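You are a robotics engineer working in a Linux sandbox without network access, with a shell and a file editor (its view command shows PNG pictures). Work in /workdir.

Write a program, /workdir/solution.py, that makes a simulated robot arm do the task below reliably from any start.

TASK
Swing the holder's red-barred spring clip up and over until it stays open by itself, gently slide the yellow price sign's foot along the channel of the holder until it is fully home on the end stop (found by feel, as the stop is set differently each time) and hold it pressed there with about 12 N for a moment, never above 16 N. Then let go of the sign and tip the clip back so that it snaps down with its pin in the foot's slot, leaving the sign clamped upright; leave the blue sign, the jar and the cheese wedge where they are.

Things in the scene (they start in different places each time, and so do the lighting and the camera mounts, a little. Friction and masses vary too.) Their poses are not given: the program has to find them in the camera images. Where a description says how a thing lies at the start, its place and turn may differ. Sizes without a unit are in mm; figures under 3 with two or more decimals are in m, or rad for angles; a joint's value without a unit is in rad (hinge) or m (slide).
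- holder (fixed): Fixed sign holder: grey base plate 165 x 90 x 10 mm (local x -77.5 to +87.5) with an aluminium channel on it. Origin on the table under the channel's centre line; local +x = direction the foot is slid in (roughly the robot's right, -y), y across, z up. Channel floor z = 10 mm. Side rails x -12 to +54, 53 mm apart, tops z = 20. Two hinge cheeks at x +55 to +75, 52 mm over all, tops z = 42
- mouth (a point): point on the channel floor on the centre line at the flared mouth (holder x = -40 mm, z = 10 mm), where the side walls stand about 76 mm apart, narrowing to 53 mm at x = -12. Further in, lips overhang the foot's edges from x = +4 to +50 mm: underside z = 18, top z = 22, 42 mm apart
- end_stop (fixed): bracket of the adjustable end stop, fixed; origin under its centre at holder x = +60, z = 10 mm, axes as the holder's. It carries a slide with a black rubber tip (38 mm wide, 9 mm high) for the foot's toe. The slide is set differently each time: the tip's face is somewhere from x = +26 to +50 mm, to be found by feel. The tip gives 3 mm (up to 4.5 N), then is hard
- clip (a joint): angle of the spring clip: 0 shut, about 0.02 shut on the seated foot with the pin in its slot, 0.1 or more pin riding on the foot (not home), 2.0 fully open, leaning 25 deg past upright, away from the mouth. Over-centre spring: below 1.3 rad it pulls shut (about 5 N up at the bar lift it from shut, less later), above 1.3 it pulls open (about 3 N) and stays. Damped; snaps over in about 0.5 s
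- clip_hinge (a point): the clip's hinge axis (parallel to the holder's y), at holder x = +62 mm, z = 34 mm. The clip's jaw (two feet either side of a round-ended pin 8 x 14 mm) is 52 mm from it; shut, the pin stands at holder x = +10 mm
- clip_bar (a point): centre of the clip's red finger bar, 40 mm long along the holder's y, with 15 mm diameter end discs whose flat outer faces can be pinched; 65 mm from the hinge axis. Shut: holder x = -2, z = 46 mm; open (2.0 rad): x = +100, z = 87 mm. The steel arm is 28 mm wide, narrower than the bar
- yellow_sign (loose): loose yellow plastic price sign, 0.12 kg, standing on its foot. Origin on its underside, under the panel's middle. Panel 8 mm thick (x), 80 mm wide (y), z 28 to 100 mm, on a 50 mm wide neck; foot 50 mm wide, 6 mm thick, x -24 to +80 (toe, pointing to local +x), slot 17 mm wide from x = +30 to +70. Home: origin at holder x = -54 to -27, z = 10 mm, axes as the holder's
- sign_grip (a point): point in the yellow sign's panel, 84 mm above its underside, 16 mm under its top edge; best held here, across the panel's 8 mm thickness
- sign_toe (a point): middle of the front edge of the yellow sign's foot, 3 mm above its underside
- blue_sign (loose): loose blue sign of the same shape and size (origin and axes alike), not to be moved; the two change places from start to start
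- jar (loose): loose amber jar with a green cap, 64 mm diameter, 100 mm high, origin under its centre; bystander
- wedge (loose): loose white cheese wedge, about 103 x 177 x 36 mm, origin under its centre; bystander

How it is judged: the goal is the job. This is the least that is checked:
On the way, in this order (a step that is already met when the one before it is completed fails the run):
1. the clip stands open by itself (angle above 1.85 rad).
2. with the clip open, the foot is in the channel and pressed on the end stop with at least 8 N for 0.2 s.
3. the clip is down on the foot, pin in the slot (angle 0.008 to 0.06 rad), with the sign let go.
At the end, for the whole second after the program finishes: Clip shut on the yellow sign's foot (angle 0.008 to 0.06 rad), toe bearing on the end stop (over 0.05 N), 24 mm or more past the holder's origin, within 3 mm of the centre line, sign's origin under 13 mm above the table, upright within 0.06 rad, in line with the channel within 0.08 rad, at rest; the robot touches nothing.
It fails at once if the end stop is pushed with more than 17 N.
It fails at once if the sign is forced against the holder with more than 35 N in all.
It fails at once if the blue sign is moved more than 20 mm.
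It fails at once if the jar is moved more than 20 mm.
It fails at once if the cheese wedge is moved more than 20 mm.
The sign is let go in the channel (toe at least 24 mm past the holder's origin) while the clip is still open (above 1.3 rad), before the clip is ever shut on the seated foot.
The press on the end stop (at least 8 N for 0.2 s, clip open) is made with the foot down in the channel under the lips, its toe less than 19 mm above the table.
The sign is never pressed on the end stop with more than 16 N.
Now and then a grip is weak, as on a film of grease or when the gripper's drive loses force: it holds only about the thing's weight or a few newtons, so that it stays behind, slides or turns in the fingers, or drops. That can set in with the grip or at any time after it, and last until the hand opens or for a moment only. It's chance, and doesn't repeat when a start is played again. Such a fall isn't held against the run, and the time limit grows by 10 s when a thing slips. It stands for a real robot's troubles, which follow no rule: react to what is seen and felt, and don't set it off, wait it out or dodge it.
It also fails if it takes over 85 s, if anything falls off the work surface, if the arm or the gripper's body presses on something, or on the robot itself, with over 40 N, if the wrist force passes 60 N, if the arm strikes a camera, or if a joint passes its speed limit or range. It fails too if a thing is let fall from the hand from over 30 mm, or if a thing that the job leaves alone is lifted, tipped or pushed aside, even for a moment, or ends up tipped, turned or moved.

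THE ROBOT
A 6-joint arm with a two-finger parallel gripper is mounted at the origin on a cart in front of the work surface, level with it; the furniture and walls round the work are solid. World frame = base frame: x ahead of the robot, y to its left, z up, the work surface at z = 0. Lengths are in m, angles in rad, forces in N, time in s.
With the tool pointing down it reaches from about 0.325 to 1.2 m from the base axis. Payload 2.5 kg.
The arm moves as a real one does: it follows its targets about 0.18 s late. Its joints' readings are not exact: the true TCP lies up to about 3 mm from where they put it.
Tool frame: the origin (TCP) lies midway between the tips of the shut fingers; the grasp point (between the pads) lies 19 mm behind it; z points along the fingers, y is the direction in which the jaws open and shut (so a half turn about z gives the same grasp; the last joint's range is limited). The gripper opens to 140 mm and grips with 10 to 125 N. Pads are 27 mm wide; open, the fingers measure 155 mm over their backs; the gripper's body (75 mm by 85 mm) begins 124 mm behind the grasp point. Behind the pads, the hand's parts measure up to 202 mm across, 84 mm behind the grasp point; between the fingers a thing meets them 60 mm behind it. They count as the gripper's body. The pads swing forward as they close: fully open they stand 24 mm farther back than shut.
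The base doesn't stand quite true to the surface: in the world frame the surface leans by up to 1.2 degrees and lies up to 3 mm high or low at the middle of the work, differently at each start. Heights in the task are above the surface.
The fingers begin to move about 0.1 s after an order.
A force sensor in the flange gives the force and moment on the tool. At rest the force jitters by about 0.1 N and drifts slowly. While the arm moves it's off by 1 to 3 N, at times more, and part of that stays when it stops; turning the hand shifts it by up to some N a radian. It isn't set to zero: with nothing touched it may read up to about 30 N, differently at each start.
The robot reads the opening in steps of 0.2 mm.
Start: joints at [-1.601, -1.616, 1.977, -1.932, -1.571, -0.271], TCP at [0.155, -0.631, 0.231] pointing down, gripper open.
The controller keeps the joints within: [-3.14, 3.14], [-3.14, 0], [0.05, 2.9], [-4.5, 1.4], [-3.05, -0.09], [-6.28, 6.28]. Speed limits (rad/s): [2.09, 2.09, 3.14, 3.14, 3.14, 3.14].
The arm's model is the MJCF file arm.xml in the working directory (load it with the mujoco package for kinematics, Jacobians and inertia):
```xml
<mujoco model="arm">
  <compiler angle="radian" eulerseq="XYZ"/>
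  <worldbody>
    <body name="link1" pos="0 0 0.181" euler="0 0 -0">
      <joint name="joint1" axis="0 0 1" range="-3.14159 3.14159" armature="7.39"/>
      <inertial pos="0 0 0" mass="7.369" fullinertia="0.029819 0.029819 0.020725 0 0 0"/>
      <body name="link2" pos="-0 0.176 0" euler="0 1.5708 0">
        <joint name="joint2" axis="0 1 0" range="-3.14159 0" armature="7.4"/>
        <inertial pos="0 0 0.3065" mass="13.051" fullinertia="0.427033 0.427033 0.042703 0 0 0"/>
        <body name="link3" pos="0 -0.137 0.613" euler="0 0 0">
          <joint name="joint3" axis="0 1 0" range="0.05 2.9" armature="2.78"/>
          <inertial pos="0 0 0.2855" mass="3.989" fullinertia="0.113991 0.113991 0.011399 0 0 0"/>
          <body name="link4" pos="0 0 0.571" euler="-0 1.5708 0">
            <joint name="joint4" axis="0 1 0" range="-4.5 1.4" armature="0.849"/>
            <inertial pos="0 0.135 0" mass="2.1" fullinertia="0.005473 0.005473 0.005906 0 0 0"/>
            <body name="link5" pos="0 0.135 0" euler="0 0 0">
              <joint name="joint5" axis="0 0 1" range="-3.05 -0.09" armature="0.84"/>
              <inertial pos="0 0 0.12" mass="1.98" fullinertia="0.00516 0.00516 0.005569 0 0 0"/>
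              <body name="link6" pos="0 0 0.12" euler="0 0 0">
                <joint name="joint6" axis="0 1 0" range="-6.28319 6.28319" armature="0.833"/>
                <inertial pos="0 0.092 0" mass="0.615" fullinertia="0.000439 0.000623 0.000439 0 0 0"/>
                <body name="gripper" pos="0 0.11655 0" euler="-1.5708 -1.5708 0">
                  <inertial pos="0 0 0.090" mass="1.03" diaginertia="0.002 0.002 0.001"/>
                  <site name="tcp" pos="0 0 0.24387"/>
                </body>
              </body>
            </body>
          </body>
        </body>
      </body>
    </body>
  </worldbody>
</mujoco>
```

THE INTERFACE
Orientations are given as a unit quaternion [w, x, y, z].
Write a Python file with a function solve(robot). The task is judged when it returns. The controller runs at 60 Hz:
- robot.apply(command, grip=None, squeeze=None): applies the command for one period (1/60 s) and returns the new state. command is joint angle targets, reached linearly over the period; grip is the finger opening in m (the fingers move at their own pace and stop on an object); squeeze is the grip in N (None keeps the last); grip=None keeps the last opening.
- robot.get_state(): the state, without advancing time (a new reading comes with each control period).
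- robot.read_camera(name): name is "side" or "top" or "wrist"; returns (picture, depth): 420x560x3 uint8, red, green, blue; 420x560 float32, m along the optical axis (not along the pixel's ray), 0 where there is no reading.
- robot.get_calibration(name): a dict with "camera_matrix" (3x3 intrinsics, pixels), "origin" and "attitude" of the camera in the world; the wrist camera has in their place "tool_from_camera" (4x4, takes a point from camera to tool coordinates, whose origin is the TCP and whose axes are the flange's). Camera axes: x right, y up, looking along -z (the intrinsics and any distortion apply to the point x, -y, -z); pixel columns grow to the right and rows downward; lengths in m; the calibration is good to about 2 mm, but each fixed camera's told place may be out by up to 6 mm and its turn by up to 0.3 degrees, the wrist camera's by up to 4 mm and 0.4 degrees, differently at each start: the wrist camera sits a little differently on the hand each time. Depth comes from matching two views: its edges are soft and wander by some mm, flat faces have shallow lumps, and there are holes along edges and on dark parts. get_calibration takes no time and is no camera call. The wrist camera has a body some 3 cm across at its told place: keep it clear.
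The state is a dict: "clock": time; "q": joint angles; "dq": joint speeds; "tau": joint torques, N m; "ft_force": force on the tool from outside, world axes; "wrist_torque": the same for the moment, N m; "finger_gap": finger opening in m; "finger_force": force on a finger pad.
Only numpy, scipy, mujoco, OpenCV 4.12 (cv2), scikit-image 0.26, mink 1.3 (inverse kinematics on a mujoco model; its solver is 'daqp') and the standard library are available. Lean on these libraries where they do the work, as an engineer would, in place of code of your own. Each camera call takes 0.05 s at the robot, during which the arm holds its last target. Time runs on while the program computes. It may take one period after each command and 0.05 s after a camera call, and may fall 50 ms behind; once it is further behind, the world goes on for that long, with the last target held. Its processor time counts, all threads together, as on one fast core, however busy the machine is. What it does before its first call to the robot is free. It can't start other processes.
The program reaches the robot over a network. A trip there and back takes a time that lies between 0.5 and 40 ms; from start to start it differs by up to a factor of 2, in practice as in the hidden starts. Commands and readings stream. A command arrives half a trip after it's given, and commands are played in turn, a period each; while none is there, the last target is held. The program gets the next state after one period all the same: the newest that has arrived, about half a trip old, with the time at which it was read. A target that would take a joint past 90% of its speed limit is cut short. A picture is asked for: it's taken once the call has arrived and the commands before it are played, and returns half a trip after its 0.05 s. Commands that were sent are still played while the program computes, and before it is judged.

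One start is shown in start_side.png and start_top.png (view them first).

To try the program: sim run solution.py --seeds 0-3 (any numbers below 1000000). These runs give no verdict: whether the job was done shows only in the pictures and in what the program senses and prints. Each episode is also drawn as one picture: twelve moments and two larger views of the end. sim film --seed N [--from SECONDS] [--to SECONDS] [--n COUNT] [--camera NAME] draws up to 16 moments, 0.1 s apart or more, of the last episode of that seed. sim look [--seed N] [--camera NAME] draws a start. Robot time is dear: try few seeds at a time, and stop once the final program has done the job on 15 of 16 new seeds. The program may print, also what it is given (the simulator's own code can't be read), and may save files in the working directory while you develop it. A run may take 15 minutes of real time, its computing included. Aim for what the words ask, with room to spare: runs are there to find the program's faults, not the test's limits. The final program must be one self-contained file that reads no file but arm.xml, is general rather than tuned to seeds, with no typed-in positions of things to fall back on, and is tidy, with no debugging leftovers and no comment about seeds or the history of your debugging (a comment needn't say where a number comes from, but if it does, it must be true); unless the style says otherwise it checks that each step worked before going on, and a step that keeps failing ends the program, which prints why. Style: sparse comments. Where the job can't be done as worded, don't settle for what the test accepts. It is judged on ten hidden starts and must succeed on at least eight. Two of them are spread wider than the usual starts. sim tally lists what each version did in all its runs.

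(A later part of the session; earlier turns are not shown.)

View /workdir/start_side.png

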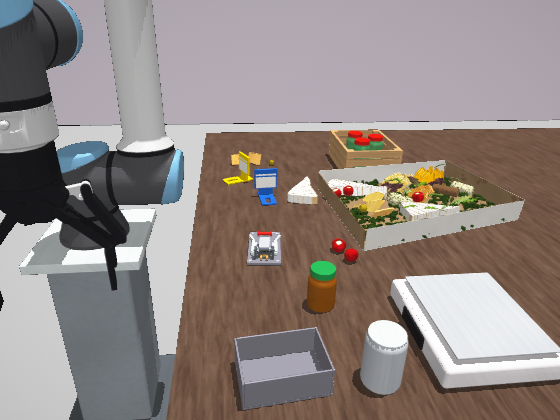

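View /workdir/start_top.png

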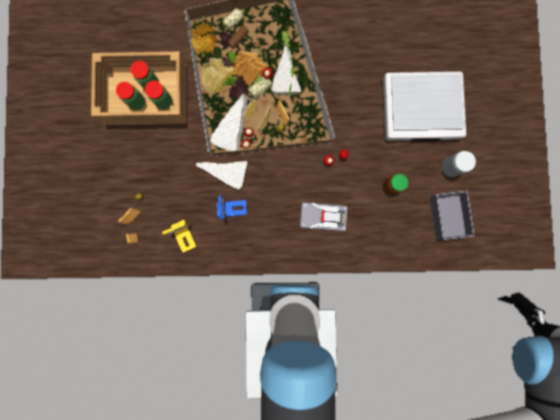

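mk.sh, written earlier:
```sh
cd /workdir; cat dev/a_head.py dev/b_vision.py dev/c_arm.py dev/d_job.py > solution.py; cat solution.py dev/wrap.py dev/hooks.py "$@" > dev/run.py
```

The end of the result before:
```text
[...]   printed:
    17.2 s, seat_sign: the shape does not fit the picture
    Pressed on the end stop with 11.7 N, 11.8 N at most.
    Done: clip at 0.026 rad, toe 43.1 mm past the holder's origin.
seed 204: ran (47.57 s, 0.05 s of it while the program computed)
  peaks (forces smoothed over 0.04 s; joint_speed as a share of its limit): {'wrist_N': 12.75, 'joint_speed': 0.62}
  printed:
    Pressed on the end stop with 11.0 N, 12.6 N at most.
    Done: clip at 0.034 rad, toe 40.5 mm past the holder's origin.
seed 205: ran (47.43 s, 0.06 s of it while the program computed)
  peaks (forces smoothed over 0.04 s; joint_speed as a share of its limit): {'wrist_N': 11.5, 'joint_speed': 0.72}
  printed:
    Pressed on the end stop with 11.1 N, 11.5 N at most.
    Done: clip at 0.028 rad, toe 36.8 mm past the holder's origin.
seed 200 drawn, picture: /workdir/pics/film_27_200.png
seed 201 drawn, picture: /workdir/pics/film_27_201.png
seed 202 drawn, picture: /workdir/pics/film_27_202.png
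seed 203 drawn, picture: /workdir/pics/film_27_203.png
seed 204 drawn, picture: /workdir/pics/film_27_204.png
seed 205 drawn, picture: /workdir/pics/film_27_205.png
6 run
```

```bash
cd /workdir; sim film --seed 203 --from 11 --to 21 --n 16 --camera wrist
```

View /workdir/pics/film_27_203.png

```text
picture: /workdir/pics/part_1_203.png
```

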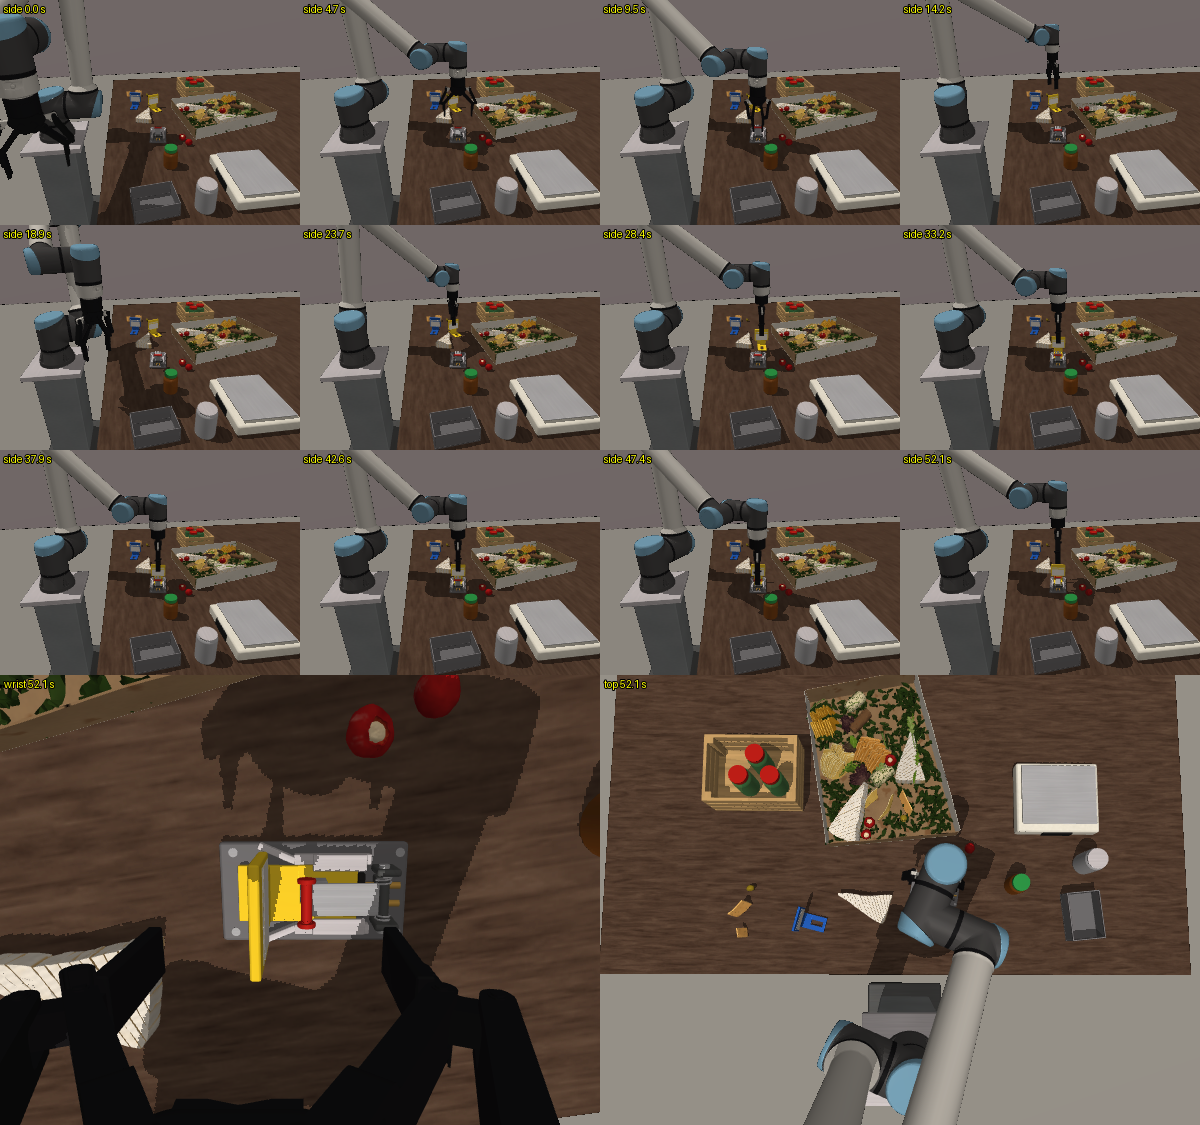

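View /workdir/pics/part_1_203.png

```bash
cd /workdir; cat > dev/early.py <<'E'

def _run(self):
    for step in (self.survey, self.measure_holder): self.attempt(step)
    self.rise(); a=self.arm
    above = self.holder @ pose((*self.sign[:2, 3], TRAVEL + 0.01), (0, 0, yaw(self.sign))) @ ALONG
    mark('find_sign',H=self.holder); a.step(grip=.1); a.move(above, spin=self.sign_turn() - self.hand_turn()); a.look(); a.look(.1); a.look(.1)
Job.run=_run
E
sh dev/mk.sh dev/early.py; sim run dev/run.py --seeds 203
```

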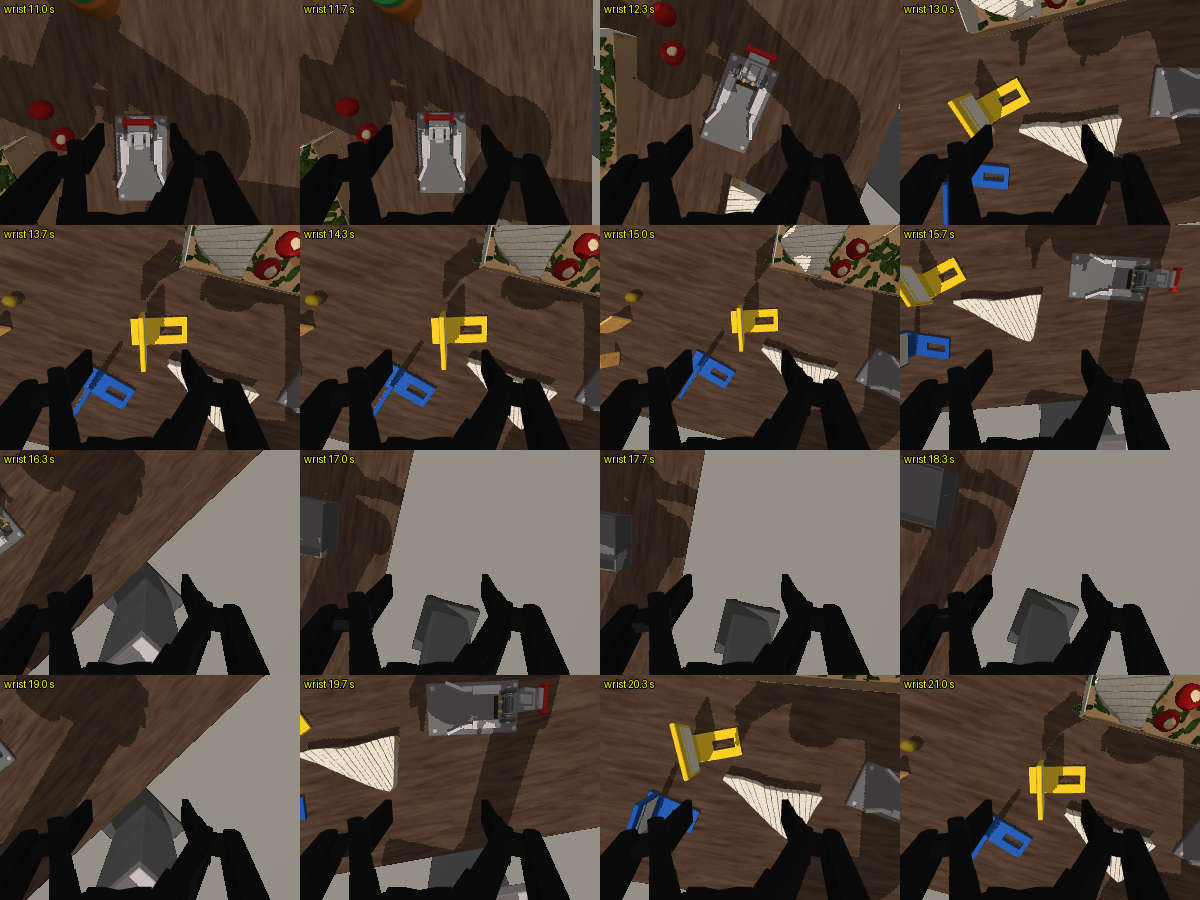

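```text
seed 203: ran (9.82 s, 0.12 s of it while the program computed)
  peaks (forces smoothed over 0.04 s; joint_speed as a share of its limit): {'wrist_N': 1.78, 'joint_speed': 0.67}
  printed:
    log 21b41677
seed 203 drawn, picture: /workdir/pics/film_28_203.png
1 run
```

```bash
cd /workdir; cat > dev/t10.py <<'E'
import pickle,glob,sys
src=open('solution.py').read().replace("    close = np.abs(result.fun) < 1.5\n","    close = np.abs(result.fun) < 1.5; print('   fit',x,close[:len(outline)].mean(),close[len(outline):].mean(),result.nfev,result.status)\n")
exec(src)
np.set_printoptions(precision=2,suppress=True,linewidth=170)
A=Arm.__new__(Arm); A.model=mujoco.MjModel.from_xml_path('arm.xml'); A.data=mujoco.MjData(A.model)
L=pickle.load(open('dev/log_21b41677.pkl','rb')); H=L['marks'][-1][2]['H']; ims=[]
for _,n,o,c,s in L['shots'][-3:]:
        w=View(*o,c['camera_matrix'],A.forward(s['q'])@c['tool_from_camera']); im=o[0][...,::-1].copy(); im[w.yellow^ndimage.binary_erosion(w.yellow)]=(0,0,255)
        try:
            r=spot_sign(w,w.table()); print(s['clock'],(inv(H)@r)[:3,3]*1e3,rotvec(inv(H)@r))
            for p in w.project(transform(r,corners_of(SIGN)).reshape(-1,3)): cv2.circle(im,tuple(p.round().astype(int)),1,(0,255,0),-1)
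            f=fit_sign(w,r); print((inv(H)@f)[:3,3]*1e3)
        except StepFailed as e: print(e)
        ims.append(im)
cv2.imwrite('m.png',np.hstack(ims))
E
python dev/t10.py
```

View /workdir/m.png

```text
8.125 [-351.58  -46.75   -1.19] [-0.   -0.    1.45]
   fit [-1.18  0.85  1.12  0.24  0.49 -2.86] 0.0906515580736544 0.49169435215946844 20 2
the shape does not fit the picture
8.3083 [-366.96  -18.01   -1.19] [ 0.   -0.   -0.32]
   fit [ 5.77 -6.66  1.02 -0.33  0.15 10.09] 0.12680115273775217 0.4627831715210356 7 2
the shape does not fit the picture
8.5 [-377.77  -39.76   -1.27] [-0.   -0.    0.52]
   fit [ 1.32 -0.15  1.03 -0.02  0.03 -0.39] 0.5098684210526315 0.9253246753246753 4 2
[-376.55  -39.23   -0.24]
```

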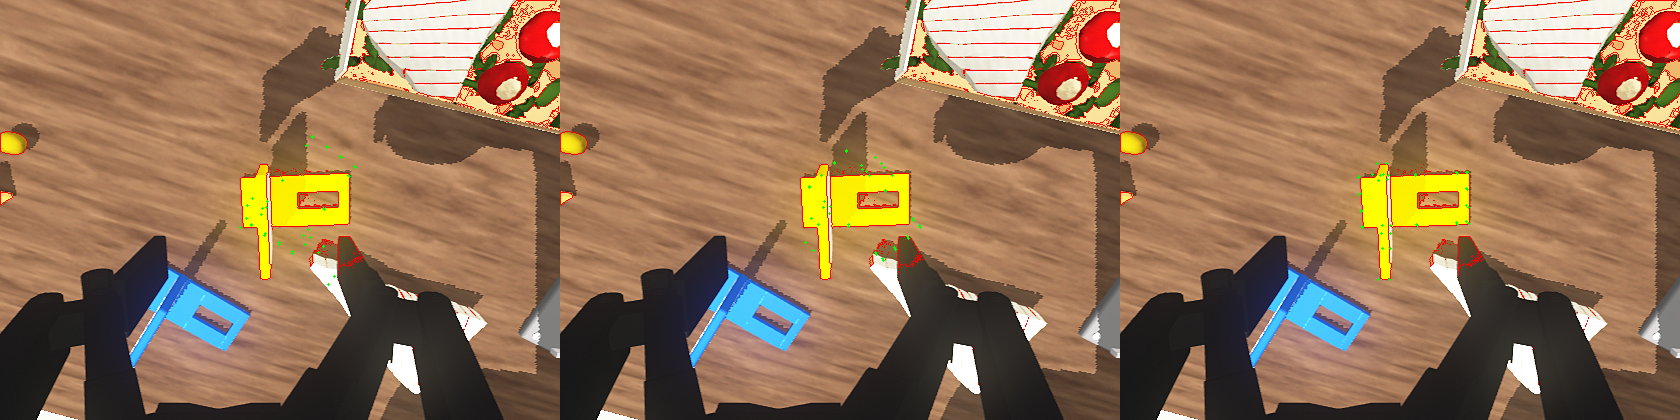

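```bash
cd /workdir; cat > dev/t11.py <<'E'
import pickle,glob,sys
exec(open('solution.py').read())
np.set_printoptions(precision=0,suppress=True,linewidth=170)
for f in sorted(glob.glob('dev/log_*.pkl')):
    L=pickle.load(open(f,'rb')); ins=[];out=[]
    for _,n,o,c,s in L['shots'][3:]:
        if n!='wrist': continue
        rgb=o[0].astype(int); y=np.minimum(rgb[...,0],rgb[...,1])-rgb[...,2]; h,sat,v=cv2.split(cv2.cvtColor(o[0],cv2.COLOR_RGB2HSV)); m=(h>=19)&(h<=36)&(sat>100)&(v>50); m[:150]=0; m[:,:200]=0; m[:,390:]=0
        ins.append(np.c_[y[m],sat[m]])
    a=np.vstack(ins); print(f[8:16],np.histogram(a[:,0],[0,30,40,50,60,70,80,100,130,180,256])[0]*1000//len(a),' sat of y<60',np.percentile(a[a[:,0]<60,1],[10,50,90]),'y>70',np.percentile(a[a[:,0]>70,1],[1,10,50]))
E
python dev/t11.py
```

```text
070dd285 [  0   1   1   2   3   4  12  23 136 814]  sat of y<60 [108. 182. 213.] y>70 [148. 255. 255.]
18abf4fe [  0   4   4   9  10  13  22  64  67 802]  sat of y<60 [143. 200. 255.] y>70 [193. 240. 255.]
1f190f55 [ 61  23  12   7   4   6  16  45 196 626]  sat of y<60 [112. 147. 180.] y>70 [145. 193. 246.]
21b41677 [ 52  28  14   9  18   5   4  10  19 836]  sat of y<60 [107. 132. 158.] y>70 [153. 255. 255.]
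27de1753 [ 39  26  28  22  21  11  21  44 117 666]  sat of y<60 [135. 185. 212.] y>70 [158. 215. 255.]
2955b917 [  1   5   7   6   8  10  25  37  76 820]  sat of y<60 [127. 190. 255.] y>70 [166. 214. 255.]
3b795c2b [  1   1   5   4   5   8  25 218 229 499]  sat of y<60 [112. 163. 211.] y>70 [160. 219. 255.]
4fc81e62 [  0   2   5   5   6   9  22  34  97 813]  sat of y<60 [122. 197. 230.] y>70 [187. 255. 255.]
9b2ec5de [  8   6   6  10  16  19  31  73 364 463]  sat of y<60 [115. 174. 239.] y>70 [173. 228. 255.]
ac045323 [  1   6   5   9  14  17  47 109 263 526]  sat of y<60 [118. 192. 242.] y>70 [186. 255. 255.]
c946acb6 [  1   5   6   9   8  24  53  50 495 344]  sat of y<60 [109. 165. 222.] y>70 [197. 255. 255.]
ccd98053 [  0   1   1   4   3   2  10  16  36 921]  sat of y<60 [120. 172. 198.] y>70 [160. 230. 255.]
d006e56c [  1   6   4   5  11  15 218  31 284 418]  sat of y<60 [113. 171. 230.] y>70 [146. 234. 253.]
da551955 [ 15  17   5   5   6   6  15  43  90 794]  sat of y<60 [115. 181. 198.] y>70 [155. 222. 255.]
eccf9108 [ 23  12  25   6   6   7  19  32 102 762]  sat of y<60 [109. 149. 191.] y>70 [141. 238. 255.]
ef6f5027 [  0   3   6   6   9  10  31  58 221 650]  sat of y<60 [123. 205. 237.] y>70 [198. 255. 255.]
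```

```bash
cd /workdir; python - <<'E'
import sys; sys.path.insert(0,'dev'); from sub import sub
sub('dev/b_vision.py',
("""        self.yellow = (hue >= 19) & (hue <= 36) & (sat > 100) & (val > 50)
""","""        # The glow round a bright sign tints dark things a dull yellow, which must not count.
        vivid = (rgb[..., :2].min(2) - rgb[..., 2].astype(int) > 58) | ((sat > 215) & (val > 50))
        self.yellow = (hue >= 19) & (hue <= 36) & (sat > 100) & vivid
"""),
("""        centre, axis, _ = rectangle(panel)
""","""        line = cv2.fitLine(panel[:, :2].astype(np.float32) / MM, cv2.DIST_L1, 0, 0.01, 0.01).ravel()
        axis, centre = line[:2], np.median(panel[:, :2], 0)
"""))
sub('dev/d_job.py',("""            arm.move(shift(z=0.08) @ arm.target)
""","""            arm.move(self.holder @ shift(z=TRAVEL + 0.08) @ ALONG, spin=-self.hand_turn())
"""),
("""        arm.step(grip=0.1)
        arm.move(above,""","""        arm.step(grip=0.12)
        arm.move(above,"""),
("""            self.sign = inv(self.chart.holder) @ spot_sign(view, view.table())
""","""            arm.move(self.holder @ shift(z=TRAVEL + 0.04) @ ALONG, 0.45)
            self.sign = inv(self.chart.holder) @ spot_sign(view, view.table())
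"""),
("arm.move(self.home, 0.45, spin=yaw(self.home) - arm.heading)","arm.move(self.home, 0.45)"))
sub('dev/c_arm.py',("abs(spin)) / 1.2","abs(spin)) / 1.1"))
E
sh dev/mk.sh; python dev/t10.py; sed -i 's/explained > 0.7/explained > 0.6/g' dev/t9.py; python dev/t9.py | cut -c1-170; python - <<'E'
exec(open('solution.py').read())
r=[]
for i in range(7,55):
    im=cv2.imread(f'pics/look_{i}.png')[160:265,140:385][...,::-1].copy(); H,S,V=cv2.split(cv2.cvtColor(im,cv2.COLOR_RGB2HSV))
    v=View(im,np.ones(H.shape),np.eye(3),np.eye(4)); r.append((int(v.yellow.sum()),int(((H>=19)&(H<=36)&(S>100)&(V>50)).sum())))
print(sorted(r)[:8])
E
```

View /workdir/m.png

```text
8.125 [-376.95  -38.6    -1.23] [ 0.   -0.    0.51]
   fit [ 0.18 -1.01  0.81 -0.11 -0.12  0.05] 0.7095238095238096 0.948220064724919 3 2
[-376.3   -39.38   -0.42]
8.3083 [-376.62  -38.77   -1.22] [-0.   -0.    0.51]
   fit [-0.16 -0.62  0.94  0.02  0.    0.22] 0.7129186602870813 0.9223300970873787 4 2
[-376.46  -39.38   -0.28]
8.5 [-376.75  -38.64   -1.26] [-0.   -0.    0.51]
   fit [-0.06 -0.78  1.   -0.05 -0.03 -0.02] 0.7014218009478673 0.9253246753246753 5 2
[-376.42  -39.35   -0.27]
070dd285 top [0.41 0.57 n=10] [0.99 0.93 n=72] 
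     wrist [1.00 0.83 n=609] rough [ 0.   1.4 -1. ] top [-0.6  7.4  6.5] 0.02
     wrist [0.31 0.06 n=42] [0.99 0.75 n=674] rough [ -0.5   0.8 -10.9] top [-301.8 -221.1   -2.7] -2.26
     wrist [0.40 0.05 n=52] [0.99 0.77 n=649] rough [ -0.7   0.2 -11. ] top [-302.2 -221.    -2.4] -2.26
18abf4fe top [0.20 0.27 n=635] [0.41 0.72 n=24] [0.99 0.95 n=70] 
     wrist [1.00 0.84 n=592] rough [-0.2  1.2 -1. ] top [-10.1  -1.5   7.9] -0.01
1f190f55 top [0.09 0.11 n=488] [0.43 0.75 n=17] [1.00 0.96 n=67] 
     wrist [1.00 0.81 n=618] rough [-0.   1.6 -0.8] top [-9.7  2.4  1.9] -0.01
     wrist [0.81 0.66 n=662] rough [-18.6   1.8  -2.2] top [-80.7 -34.8  14.3] -0.68
     wrist [0.82 0.67 n=651] rough [-18.5   1.1  -2.1] top [-79.9 -36.1  14.4] -0.67
21b41677 top [0.47 0.89 n=30] [0.99 0.89 n=63] 
     wrist [0.55 0.14 n=101] [1.00 0.85 n=626] rough [-0.2  1.  -0.8] top [-11.1   3.4   4.9] -0.01
27de1753 top [0.46 0.47 n=314] [0.39 0.91 n=10] [0.52 0.38 n=143] [1.00 0.88 n=71] 
     wrist [1.00 0.82 n=579] rough [-0.5  1.3 -0.7] top [-12.5  -0.8  -0.2] 0.04
     wrist [0.86 0.66 n=909] rough [-17.1   2.2  -2.1] top [-197.   170.6   33.1] -1.12
2955b917 top [0.07 0.25 n=618] [0.43 0.95 n=12] [1.00 0.92 n=55] 
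     wrist [1.00 0.80 n=620] rough [-0.1  1.3 -0.9] top [ 5.5 -0.7 -2.1] 0.03
3b795c2b top [0.49 0.98 n=22] [0.98 0.89 n=63] 
     wrist [1.00 0.81 n=621] rough [ 0.5  1.5 -1. ] top [-3.  -0.6 12.1] -0.03
     wrist [1.00 0.84 n=609] [0.83 0.26 n=12] rough [ 0.   1.2 -1. ] top [-3.2 -1.7 12.1] -0.03
4fc81e62 top [0.46 0.61 n=10] [0.16 0.16 n=210] [1.00 0.93 n=55] 
     wrist [1.00 0.82 n=600] rough [-0.2  1.5 -1.1] top [-2.5  2.5  1.8] 0.03
9b2ec5de top [0.07 0.21 n=658] [0.42 0.79 n=19] [1.00 0.89 n=67] 
     wrist [1.00 0.81 n=557] rough [-1.   1.5 -0.9] top [-5.2 -3.  -2.9] 0.05
ac045323 top [0.19 0.22 n=368] [0.39 0.89 n=17] [1.00 0.92 n=48] 
     wrist [1.00 0.82 n=612] rough [ 0.4  1.5 -0.8] top [-2.8 -2.9  0.9] -0.02
c946acb6 top [0.38 0.75 n=18] [0.99 0.94 n=63] 
     wrist [1.00 0.82 n=598] rough [ 0.1  1.4 -1. ] top [ 7.4 -1.6 -5.5] 0.03
     wrist [0.82 0.57 n=761] rough [-20.5   2.8  -1.4] top [-100.1 -161.7   11.4] -0.97
ccd98053 top [0.33 0.75 n=14] [0.08 0.12 n=130] [0.98 0.88 n=73] 
     wrist [1.00 0.84 n=623] rough [ 0.2  1.  -1. ] top [3.  6.8 5.7] 0.02
d006e56c top [0.11 0.08 n=404] [0.45 0.80 n=23] [1.00 0.89 n=56] 
     wrist [1.00 0.82 n=596] rough [-0.1  1.6 -1.1] top [ 5.1 -2.   0.6] 0.01
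da551955 top [0.10 0.16 n=501] [0.46 0.98 n=24] [1.00 0.89 n=63] 
     wrist [1.00 0.82 n=615] rough [ 0.2  1.8 -0.9] top [-5.4 -4.6 -0. ] 0.03
eccf9108 top [0.06 0.22 n=671] [0.42 0.94 n=18] [1.00 0.92 n=68] 
ef6f5027 top [0.05 0.16 n=502] [0.40 0.98 n=16] [0.99 0.95 n=41] 
     wrist [1.00 0.82 n=597] rough [-0.5  1.5 -0.9] top [3.5 0.9 0.9] 0.05
[(422, 494), (437, 519), (441, 556), (442, 560), (449, 537), (450, 507), (453, 561), (456, 538)]
```

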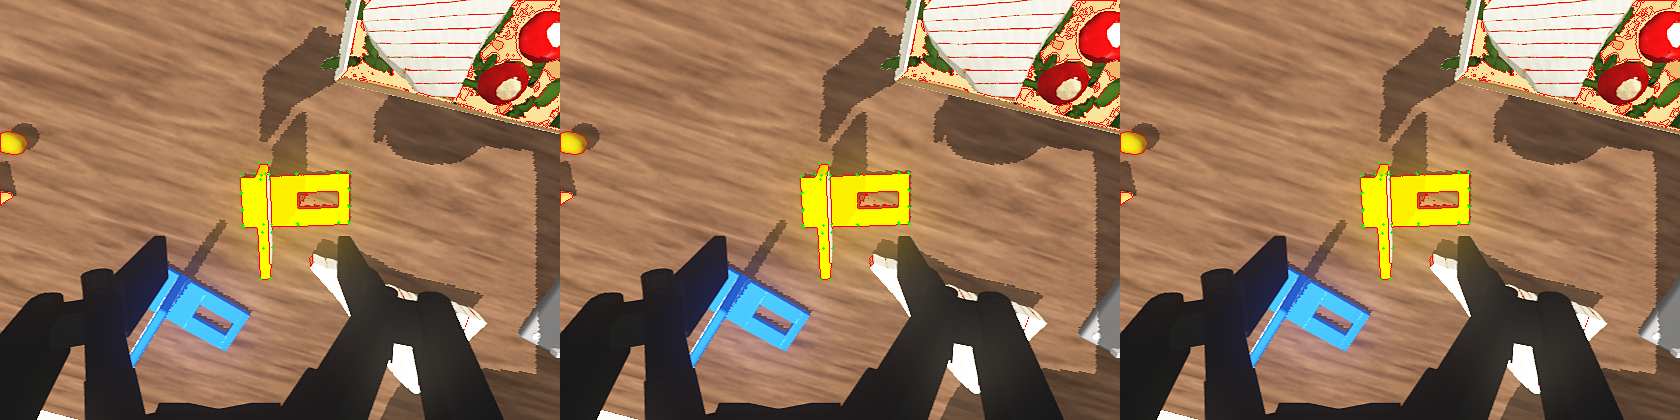

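```bash
cd /workdir; sim run solution.py --seeds 300-307 | grep -v drawn
```

```text
seed 300: ran (44.41 s, 0.32 s of it while the program computed)
  peaks (forces smoothed over 0.04 s; joint_speed as a share of its limit): {'wrist_N': 14.28, 'joint_speed': 0.62}
  printed:
    Pressed on the end stop with 11.4 N, 11.6 N at most.
    Done: clip at 0.031 rad, toe 38.9 mm past the holder's origin.
seed 301: ran (1.65 s)
  peaks (forces smoothed over 0.04 s; joint_speed as a share of its limit): {'wrist_N': 0.04, 'joint_speed': 0.0}
  printed:
    0.0 s, survey: no yellow sign is seen standing
    0.0 s, survey: no yellow sign is seen standing
    0.0 s, survey: no yellow sign is seen standing
    0.0 s, survey: no yellow sign is seen standing
    Stopped: survey: no yellow sign is seen standing (4 tries)
seed 302: ran (47.81 s, 0.27 s of it while the program computed)
  peaks (forces smoothed over 0.04 s; joint_speed as a share of its limit): {'wrist_N': 11.31, 'joint_speed': 0.67}
  printed:
    Pressed on the end stop with 11.6 N, 11.9 N at most.
    Done: clip at 0.033 rad, toe 46.8 mm past the holder's origin.
seed 303: ran (42.13 s, 0.31 s of it while the program computed)
  peaks (forces smoothed over 0.04 s; joint_speed as a share of its limit): {'wrist_N': 13.56, 'joint_speed': 0.68}
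  printed:
    Pressed on the end stop with 11.7 N, 11.8 N at most.
    Done: clip at 0.030 rad, toe 31.1 mm past the holder's origin.
seed 304: ran (55.11 s, 0.27 s of it while the program computed)
  peaks (forces smoothed over 0.04 s; joint_speed as a share of its limit): {'wrist_N': 13.34, 'joint_speed': 0.68}
  printed:
    19.7 s, seat_sign: the sign has slipped in the fingers
    Pressed on the end stop with 12.3 N, 13.0 N at most.
    Done: clip at 0.029 rad, toe 35.0 mm past the holder's origin.
seed 305: ran (43.56 s, 0.26 s of it while the program computed)
  peaks (forces smoothed over 0.04 s; joint_speed as a share of its limit): {'wrist_N': 12.33, 'joint_speed': 0.56}
  printed:
    Pressed on the end stop with 11.7 N, 12.3 N at most.
    Done: clip at 0.037 rad, toe 28.9 mm past the holder's origin.
seed 306: ran (46.38 s, 0.31 s of it while the program computed)
  peaks (forces smoothed over 0.04 s; joint_speed as a share of its limit): {'wrist_N': 12.69, 'joint_speed': 0.84}
  printed:
    Pressed on the end stop with 11.1 N, 13.2 N at most.
    Done: clip at 0.029 rad, toe 28.1 mm past the holder's origin.
seed 307: ran (44.19 s, 0.45 s of it while the program computed)
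  peaks (forces smoothed over 0.04 s; joint_speed as a share of its limit): {'wrist_N': 12.7, 'joint_speed': 0.68}
  printed:
    Pressed on the end stop with 11.7 N, 12.2 N at most.
    Done: clip at 0.028 rad, toe 32.5 mm past the holder's origin.
8 run
```

```bash
cd /workdir; mkdir -p dev/tops; cat > dev/probe2.py <<'E'
import pickle,zlib
def solve(robot):
    c=robot.get_calibration('top'); name='%08x'%zlib.crc32(c['origin'].tobytes()); print(name)
    pickle.dump(dict(shots=[(0,n,robot.read_camera(n),robot.get_calibration(n),None) for n in ('top','side')]),open('/workdir/dev/tops/%s.pkl'%name,'wb'))
E
sim run dev/probe2.py --seeds 301 | tail -3; cat > dev/t12.py <<'E'
import pickle,glob,sys
exec(open('dev/t3.py').read().split('for f in sys.argv')[0].replace("open('solution.py').read()","open('solution.py').read().replace('        if len(panel) < 10','        print(len(p),len(panel),len(foot),p.mean(0).round(2))\\n        if len(panel) < 10').replace('        if explained > 0.6','        print(\"[%.2f %.2f n=%d]\"%(explained,filled,len(panel)))\\n        if explained > 0.6')"))
rgb,v=topview(glob.glob('dev/tops/*.pkl')[0]); tb=v.table()
try: spot_sign(v,tb)
except StepFailed as e: print(e)
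h=v.heights(tb); dv=cv2.applyColorMap(np.clip(h/.11*255,0,255).astype(np.uint8),cv2.COLORMAP_TURBO); m=rgb[...,::-1].copy(); m[v.yellow]=(0,0,255)
cv2.imwrite('m.png',cv2.resize(np.hstack([a[130:280,120:300] for a in (rgb[...,::-1],m,dv)]),None,fx=3.3,fy=3.3,interpolation=cv2.INTER_NEAREST))
E
python dev/t12.py
```

View /workdir/m.png

```text
  printed:
    34d94ad2
1 run
321 0 77 [1.13 0.3  0.04]
543 9 123 [1.   0.25 0.04]
99 59 35 [0.51 0.49 0.06]
314 0 313 [0.5  0.43 0.01]
no yellow sign is seen standing
```

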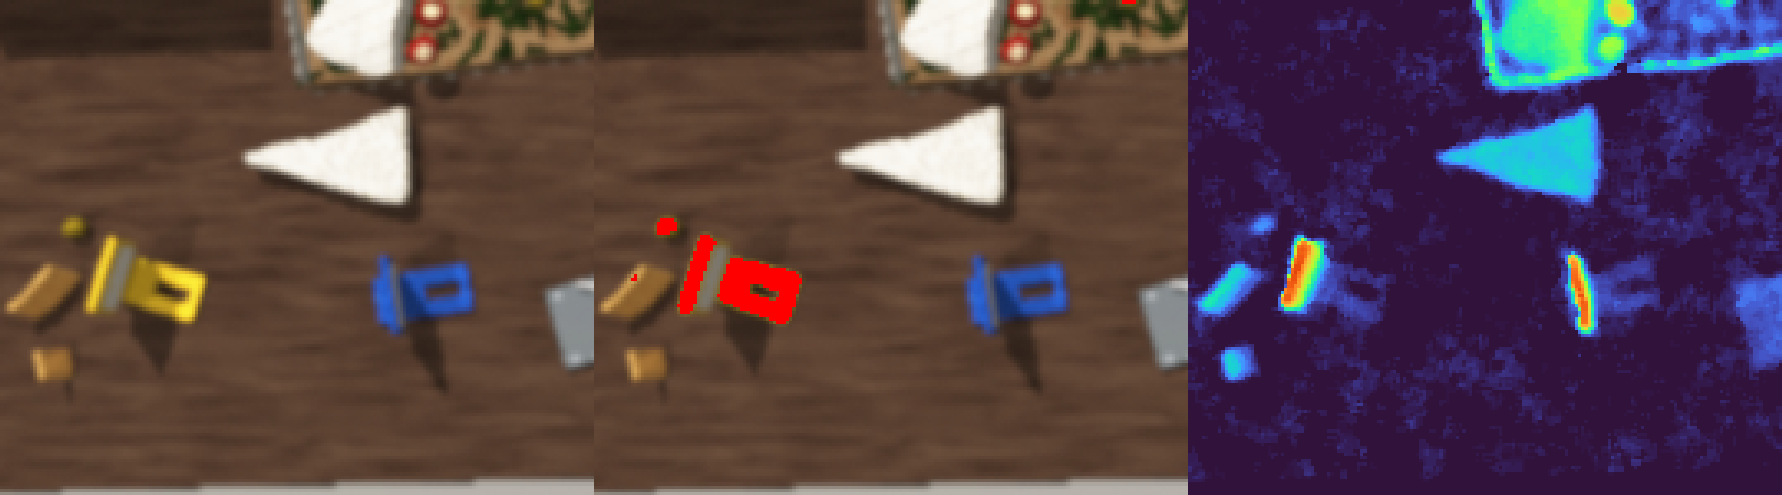

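```bash
cd /workdir; python - <<'E'
s=open('dev/b_vision.py').read()
a=s.index('def spot_sign'); b=s.index('def box_distance')
s=s[:a]+'''def spot_sign(view, table):
    """Rough pose of the yellow thing that best matches a tall thin panel on a flat foot."""
    found = []
    yellow = transform(inv(table), view.points(view.yellow))
    tall = np.abs(view.heights(table) - 0.09) < 0.035
    for blob in blobs(tall & ndimage.binary_dilation(view.yellow, iterations=2), 3, 20):
        panel = transform(inv(table), view.points(blob))[:, :2]
        centre = np.median(panel, 0)
        near = thin(yellow[norm(yellow[:, :2] - centre, axis=1) < 0.11], 2000)
        foot = near[np.abs(near[:, 2]) < 0.03, :2] - centre
        if len(foot) < 40:
            continue
        axis = cv2.fitLine((panel / MM).astype(np.float32), cv2.DIST_L1, 0, 0.01, 0.01)[:2, 0]
        normal = np.array([-axis[1], axis[0]])
        sign = on_table(table, centre + axis * np.median(foot @ axis), normal * np.sign(np.median(foot @ normal)))
        explained = np.mean(box_distance(SIGN, transform(inv(table @ inv(table) @ sign) @ table, near)) < 0.018)
        filled = view.yellow[view.cover(transform(sign, FOOT))].mean()
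        if explained > 0.6 and filled > 0.4:
            found.append((explained + filled, sign))
    if not found:
        raise StepFailed("no yellow sign is seen standing")
    return max(found, key=lambda f: f[0])[1]


'''.replace("inv(table @ inv(table) @ sign) @ table","inv(sign) @ table")+s[b:]
open('dev/b_vision.py','w').write(s)
E
sh dev/mk.sh; python dev/t9.py | cut -c1-200; sim run dev/probe2.py --seeds 400-439 | tail -1; cat > dev/t13.py <<'E'
import pickle,glob,sys,time
exec(open('dev/t3.py').read().split('for f in sys.argv')[0].replace("open('solution.py').read()","open('solution.py').read().replace('        if explained > 0.6','        SC.append((round(float(explained),2),round(float(filled),2),len(panel)))\\n        if explained > 0.6').replace('        if misfit < 0.03','        if misfit<.05: HS.append((round(float(misfit),3),len(bar_points(view,holder,.02))))\\n        if misfit < 0.03')"))
ims=[]
for f in sorted(glob.glob('dev/tops/*.pkl')):
    SC=[];HS=[]
    rgb,v=topview(f); tb=v.table(); H=spot_holder(v,tb); S=spot_sign(v,tb); ch=Chart(v,tb,H,S); s=inv(H)@S; top,l,c=ch.route(s[:2,3],yaw(s))
    print(f[9:17],sorted(SC,key=lambda a:-a[0]-a[1])[:2],HS,'hyaw %.2f'%yaw(H),'top %.3f'%top,'end %.2f'%c(1)[0])
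    im=rgb[...,::-1].copy(); k=c(np.linspace(0,1,8)); r,cc=ch.under(k[:,:2],k[:,2]); im[r,cc]=(255,255,255); r,cc=ch.under(k[:1,:2],k[:1,2]); im[r,cc]=(0,0,255); ims.append(im[130:290,110:410])
while len(ims)%6: ims.append(ims[0]*0)
cv2.imwrite('m.png',np.vstack([np.hstack(ims[i:i+6]) for i in range(0,len(ims),6)]))
E
python dev/t13.py
```

View /workdir/m.png

```text
070dd285 top [0.28 0.01 n=126] [0.99 0.93 n=90] 
     wrist [1.00 0.83 n=1361] rough [ 0.6  1.4 -1. ] top [-1.3  7.2  6.5] 0.03
     wrist [0.32 0.05 n=82] [0.33 0.05 n=54] [0.36 0.06 n=48] [0.39 0.05 n=39] [1.00 0.76 n=1451] rough [ -0.1   0.3 -10.9] top [-301.5 -220.4   -2.7] -2.25
     wrist [0.73 0.04 n=40] [0.60 0.03 n=78] [0.39 0.04 n=69] [0.41 0.05 n=133] [0.61 0.05 n=71] [1.00 0.78 n=1338] rough [ -0.2  -0.2 -11. ] top [-301.9 -220.3   -2.4] -2.25
18abf4fe top [0.28 0.18 n=1381] [0.37 0.91 n=38] [0.29 0.17 n=25] [0.99 0.95 n=67] 
     wrist [1.00 0.84 n=1216] rough [-0.2  1.5 -1. ] top [-10.1  -1.6   7.9] -0.01
1f190f55 top [0.32 0.50 n=1111] [0.70 0.21 n=101] [0.29 0.18 n=22] [0.42 0.47 n=29] [1.00 0.96 n=65] 
     wrist [1.00 0.81 n=1376] rough [ 0.5  1.7 -0.8] top [-9.7  2.4  1.9] -0.01
     wrist [0.81 0.67 n=2430] rough [-17.5   1.1  -2.4] top [-80.7 -34.8  14.3] -0.68
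     wrist [0.82 0.67 n=2396] rough [-17.5   0.8  -2.3] top [-79.9 -36.1  14.4] -0.67
21b41677 top [0.94 0.26 n=86] [0.18 0.08 n=156] [0.35 0.99 n=36] [0.91 0.10 n=162] [0.58 0.11 n=78] [0.99 0.89 n=70] 
     wrist [0.47 0.02 n=56] [0.49 0.03 n=65] [0.44 0.11 n=121] [0.62 0.14 n=246] [0.99 0.86 n=1381] rough [ 0.4  0.7 -0.8] top [-10.1   4.1   4.9] -0.03
27de1753 top [0.58 0.19 n=301] [0.54 0.50 n=625] [0.42 0.49 n=21] [0.76 0.34 n=288] [1.00 0.88 n=76] 
     wrist [1.00 0.82 n=1224] rough [-0.1  1.2 -0.7] top [-12.5  -0.3  -0.2] 0.02
     wrist [0.87 0.67 n=2311] rough [-15.8   1.5  -2.4] top [-196.6  170.9   33. ] -1.13
2955b917 top [0.17 0.20 n=1320] [0.43 0.57 n=20] [0.34 0.35 n=24] [0.30 0.12 n=35] [0.40 0.47 n=25] [1.00 0.92 n=51] 
     wrist [1.00 0.80 n=1424] rough [ 0.5  1.2 -0.9] top [ 4.9 -0.8 -2.1] 0.02
3b795c2b top [0.32 0.90 n=41] [0.29 0.21 n=22] [0.98 0.87 n=84] 
     wrist [1.00 0.82 n=1384] rough [ 0.6  1.3 -1. ] top [ 0.8 -2.7 12.1] 0.02
     wrist [1.00 0.83 n=1363] rough [ 0.3  0.9 -1. ] top [ 0.6 -3.8 12. ] 0.03
4fc81e62 top [0.78 0.36 n=39] [0.78 0.44 n=267] [0.65 0.38 n=200] [0.45 0.18 n=467] [0.15 0.04 n=20] [1.00 0.91 n=54] 
     wrist [1.00 0.82 n=1301] rough [-0.2  1.4 -1.1] top [-1.5  1.3  1.8] 0.08
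9b2ec5de top [0.32 0.28 n=1445] [0.32 0.96 n=22] [0.22 0.09 n=19] [0.24 0.05 n=21] [1.00 0.89 n=101] 
     wrist [1.00 0.81 n=1218] rough [-0.5  1.6 -0.9] top [-2.8 -3.  -2.9] 0.06
ac045323 top [0.50 0.30 n=930] [1.00 0.92 n=43] 
     wrist [1.00 0.81 n=1373] rough [ 0.7  1.6 -0.8] top [-2.7 -3.2  0.9] -0.01
c946acb6 top [0.99 0.94 n=60] 
     wrist [1.00 0.82 n=1297] rough [ 0.4  1.4 -1. ] top [ 7.4 -1.6 -5.5] 0.03
     wrist [0.82 0.58 n=1698] rough [-19.7   2.5  -1.5] top [-100.1 -161.7   11.4] -0.97
ccd98053 top [0.49 0.51 n=73] [0.83 0.50 n=66] [0.53 0.53 n=29] [0.40 0.19 n=346] [0.28 0.14 n=27] [0.48 0.45 n=26] [0.75 0.50 n=70] [0.96 0.87 n=111] 
     wrist [0.96 0.83 n=1308] rough [ 0.9  1.4 -1. ] top [5.1 6.9 5.7] 0.02
d006e56c top [0.17 0.05 n=1273] [0.19 0.09 n=27] [0.99 0.89 n=71] 
     wrist [1.00 0.81 n=1312] rough [ 0.3  1.4 -1.1] top [ 5.3 -2.1  0.6] 0.02
da551955 top [0.18 0.07 n=1405] [0.37 0.93 n=23] [1.00 0.89 n=72] 
     wrist [1.00 0.82 n=1362] [0.74 0.07 n=29] [0.70 0.06 n=27] rough [ 0.6  1.8 -0.9] top [-5.6 -4.5 -0. ] 0.03
eccf9108 top [0.52 0.65 n=1368] [0.33 0.95 n=31] [0.12 0.22 n=23] [0.99 0.90 n=83] 
ef6f5027 top [0.20 0.20 n=1477] [0.27 0.98 n=30] [0.36 0.30 n=22] [0.19 0.08 n=21] [0.99 0.93 n=30] 
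     wrist [1.00 0.82 n=1282] rough [-0.4  1.4 -0.9] top [5.1 0.9 0.9] 0.04
40 run
054eb409 [(1.0, 0.92, 58), (0.36, 0.97, 31)] [(0.02, 0), (0.02, 0), (0.044, 0), (0.006, 19)] hyaw -1.68 top 0.010 end -0.18
069ccd57 [(1.0, 0.93, 76), (0.31, 0.92, 36)] [(0.019, 0), (0.038, 0), (0.026, 0), (0.006, 22), (0.049, 0)] hyaw -1.55 top 0.035 end -0.18
09a15158 [(0.99, 0.94, 56), (0.35, 0.1, 1397)] [(0.022, 0), (0.019, 0), (0.007, 16)] hyaw -1.69 top 0.028 end -0.10
0e2e337c [(1.0, 0.9, 78), (0.34, 0.95, 29)] [(0.022, 0), (0.041, 0), (0.017, 0), (0.05, 0), (0.007, 12)] hyaw -1.40 top 0.000 end -0.18
116c9827 [(0.99, 0.87, 102), (0.37, 0.97, 36)] [(0.021, 0), (0.025, 0), (0.008, 15), (0.048, 0)] hyaw -1.76 top 0.022 end -0.10
1fbd0167 [(0.99, 0.96, 77), (0.79, 0.63, 33)] [(0.016, 0), (0.025, 0), (0.006, 16), (0.042, 0)] hyaw -1.62 top 0.022 end -0.10
288b4ce6 [(1.0, 0.95, 39), (0.77, 0.08, 24)] [(0.021, 0), (0.017, 0), (0.007, 17), (0.045, 0)] hyaw -1.44 top 0.000 end -0.18
34d94ad2 [(0.88, 0.69, 94), (0.17, 0.01, 78)] [(0.015, 0), (0.022, 0), (0.006, 22)] hyaw -1.31 top 0.022 end -0.10
407bce2c [(1.0, 0.92, 81), (0.36, 0.93, 23)] [(0.018, 0), (0.04, 0), (0.025, 0), (0.006, 14)] hyaw -1.72 top 0.017 end -0.18
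48fcd384 [(0.99, 0.8, 72), (0.29, 0.96, 38)] [(0.019, 0), (0.008, 16)] hyaw -1.78 top 0.000 end -0.18
4ac93f6c [(0.99, 0.92, 42), (0.29, 0.97, 22)] [(0.016, 0), (0.005, 21), (0.037, 0)] hyaw -1.58 top 0.022 end -0.10
54772438 [(0.96, 0.81, 102), (0.43, 0.12, 33)] [(0.016, 0), (0.025, 0), (0.005, 19), (0.038, 0)] hyaw -1.42 top 0.022 end -0.10
5bbf0545 [(1.0, 0.92, 77), (0.32, 0.92, 28)] [(0.02, 0), (0.027, 0), (0.004, 22), (0.044, 0)] hyaw -1.58 top 0.000 end -0.18
61dc3fb7 [(0.95, 0.79, 115), (0.35, 0.95, 23)] [(0.022, 0), (0.044, 0), (0.019, 0), (0.008, 18)] hyaw -1.84 top 0.036 end -0.18
6cce21a9 [(0.99, 0.84, 106), (1.0, 0.34, 44)] [(0.026, 0), (0.005, 21), (0.04, 0)] hyaw -1.40 top 0.000 end -0.18
6e524193 [(1.0, 0.89, 90), (0.26, 0.96, 27)] [(0.015, 0), (0.025, 0), (0.007, 21)] hyaw -1.35 top 0.000 end -0.18
7275e59e [(0.97, 0.83, 91), (0.4, 0.36, 1517)] [(0.02, 0), (0.024, 0), (0.005, 20), (0.042, 0)] hyaw -1.38 top 0.022 end -0.10
73eecdcc [(0.99, 0.85, 90), (0.31, 0.99, 40)] [(0.022, 0), (0.042, 0), (0.021, 0), (0.008, 17)] hyaw -1.72 top 0.000 end -0.18
75a93848 [(1.0, 0.87, 77), (0.37, 0.96, 37)] [(0.017, 0), (0.024, 0), (0.007, 17)] hyaw -1.66 top 0.000 end -0.18
8534205f [(0.99, 0.92, 70), (0.31, 0.92, 26)] [(0.02, 0), (0.017, 0), (0.007, 18)] hyaw -1.34 top 0.010 end -0.18
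86694471 [(1.0, 0.95, 47), (0.35, 0.94, 33)] [(0.018, 0), (0.02, 0), (0.008, 16)] hyaw -1.57 top 0.000 end -0.18
94982886 [(0.99, 0.94, 55), (0.41, 0.5, 23)] [(0.016, 0), (0.024, 0), (0.008, 15), (0.048, 0)] hyaw -1.36 top 0.014 end -0.18
9af560fb [(0.99, 0.85, 97), (0.3, 0.95, 43)] [(0.018, 0), (0.018, 0), (0.006, 19)] hyaw -1.42 top 0.000 end -0.18
9bd6a048 [(0.99, 0.95, 33), (0.31, 0.97, 30)] [(0.024, 0), (0.021, 0), (0.049, 0), (0.006, 21)] hyaw -1.87 top 0.022 end -0.10
9d9a4ec5 [(0.98, 0.92, 34), (0.36, 0.1, 22)] [(0.018, 0), (0.027, 0), (0.008, 18)] hyaw -1.63 top 0.000 end -0.18
9e95cb51 [(1.0, 0.88, 79), (0.17, 0.13, 1616)] [(0.024, 0), (0.007, 16)] hyaw -1.55 top 0.000 end -0.18
a953c3dc [(1.0, 0.88, 87), (0.41, 0.93, 36)] [(0.015, 0), (0.02, 0), (0.007, 18), (0.045, 0)] hyaw -1.80 top 0.000 end -0.18
b1347888 [(0.99, 0.96, 75), (0.83, 0.51, 83)] [(0.019, 0), (0.006, 17)] hyaw -1.59 top 0.000 end -0.18
c1b829df [(1.0, 0.91, 75), (0.26, 0.96, 28)] [(0.016, 0), (0.039, 0), (0.025, 0), (0.047, 0), (0.005, 24)] hyaw -1.56 top 0.000 end -0.18
c255dd6d [(0.99, 0.85, 91), (0.34, 0.96, 23)] [(0.019, 0), (0.018, 0), (0.006, 20)] hyaw -1.67 top 0.022 end -0.10
d08aeb60 [(1.0, 0.85, 89), (0.34, 0.95, 24)] [(0.02, 0), (0.024, 0), (0.007, 16)] hyaw -1.35 top 0.010 end -0.18
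d3bc840e [(0.99, 0.93, 32), (0.31, 0.93, 30)] [(0.019, 0), (0.027, 0), (0.008, 18)] hyaw -1.78 top 0.100 end -0.18
d749c90e [(0.97, 0.76, 100), (0.97, 0.45, 22)] [(0.02, 0), (0.043, 0), (0.025, 0), (0.007, 22)] hyaw -1.48 top 0.022 end -0.10
d82ad3bf [(0.98, 0.9, 80), (0.93, 0.49, 51)] [(0.019, 0), (0.018, 0), (0.008, 15), (0.047, 0)] hyaw -1.30 top 0.000 end -0.18
e35b435f [(1.0, 0.92, 65), (0.51, 0.61, 26)] [(0.017, 0), (0.026, 0), (0.049, 0), (0.008, 16)] hyaw -1.52 top 0.036 end -0.10
e455ea90 [(1.0, 0.93, 69), (0.22, 0.92, 34)] [(0.019, 0), (0.025, 0), (0.007, 18)] hyaw -1.41 top 0.000 end -0.18
e62645ef [(1.0, 0.87, 101), (0.7, 0.24, 373)] [(0.015, 0), (0.019, 0), (0.005, 17), (0.044, 0)] hyaw -1.49 top 0.022 end -0.10
e696505f [(1.0, 0.97, 63), (0.31, 0.93, 35)] [(0.013, 0), (0.017, 0), (0.007, 22)] hyaw -1.65 top 0.022 end -0.10
ea76fe8d [(1.0, 0.89, 96), (0.86, 0.29, 62)] [(0.017, 0), (0.024, 0), (0.033, 0), (0.007, 20)] hyaw -1.71 top 0.033 end -0.10
f01b2a31 [(1.0, 0.91, 61), (0.25, 0.92, 27)] [(0.016, 0), (0.045, 0), (0.006, 21)] hyaw -1.32 top 0.000 end -0.18
f3562493 [(1.0, 0.95, 64), (0.79, 0.43, 168)] [(0.021, 0), (0.024, 0), (0.008, 16)] hyaw -1.67 top 0.000 end -0.18
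```

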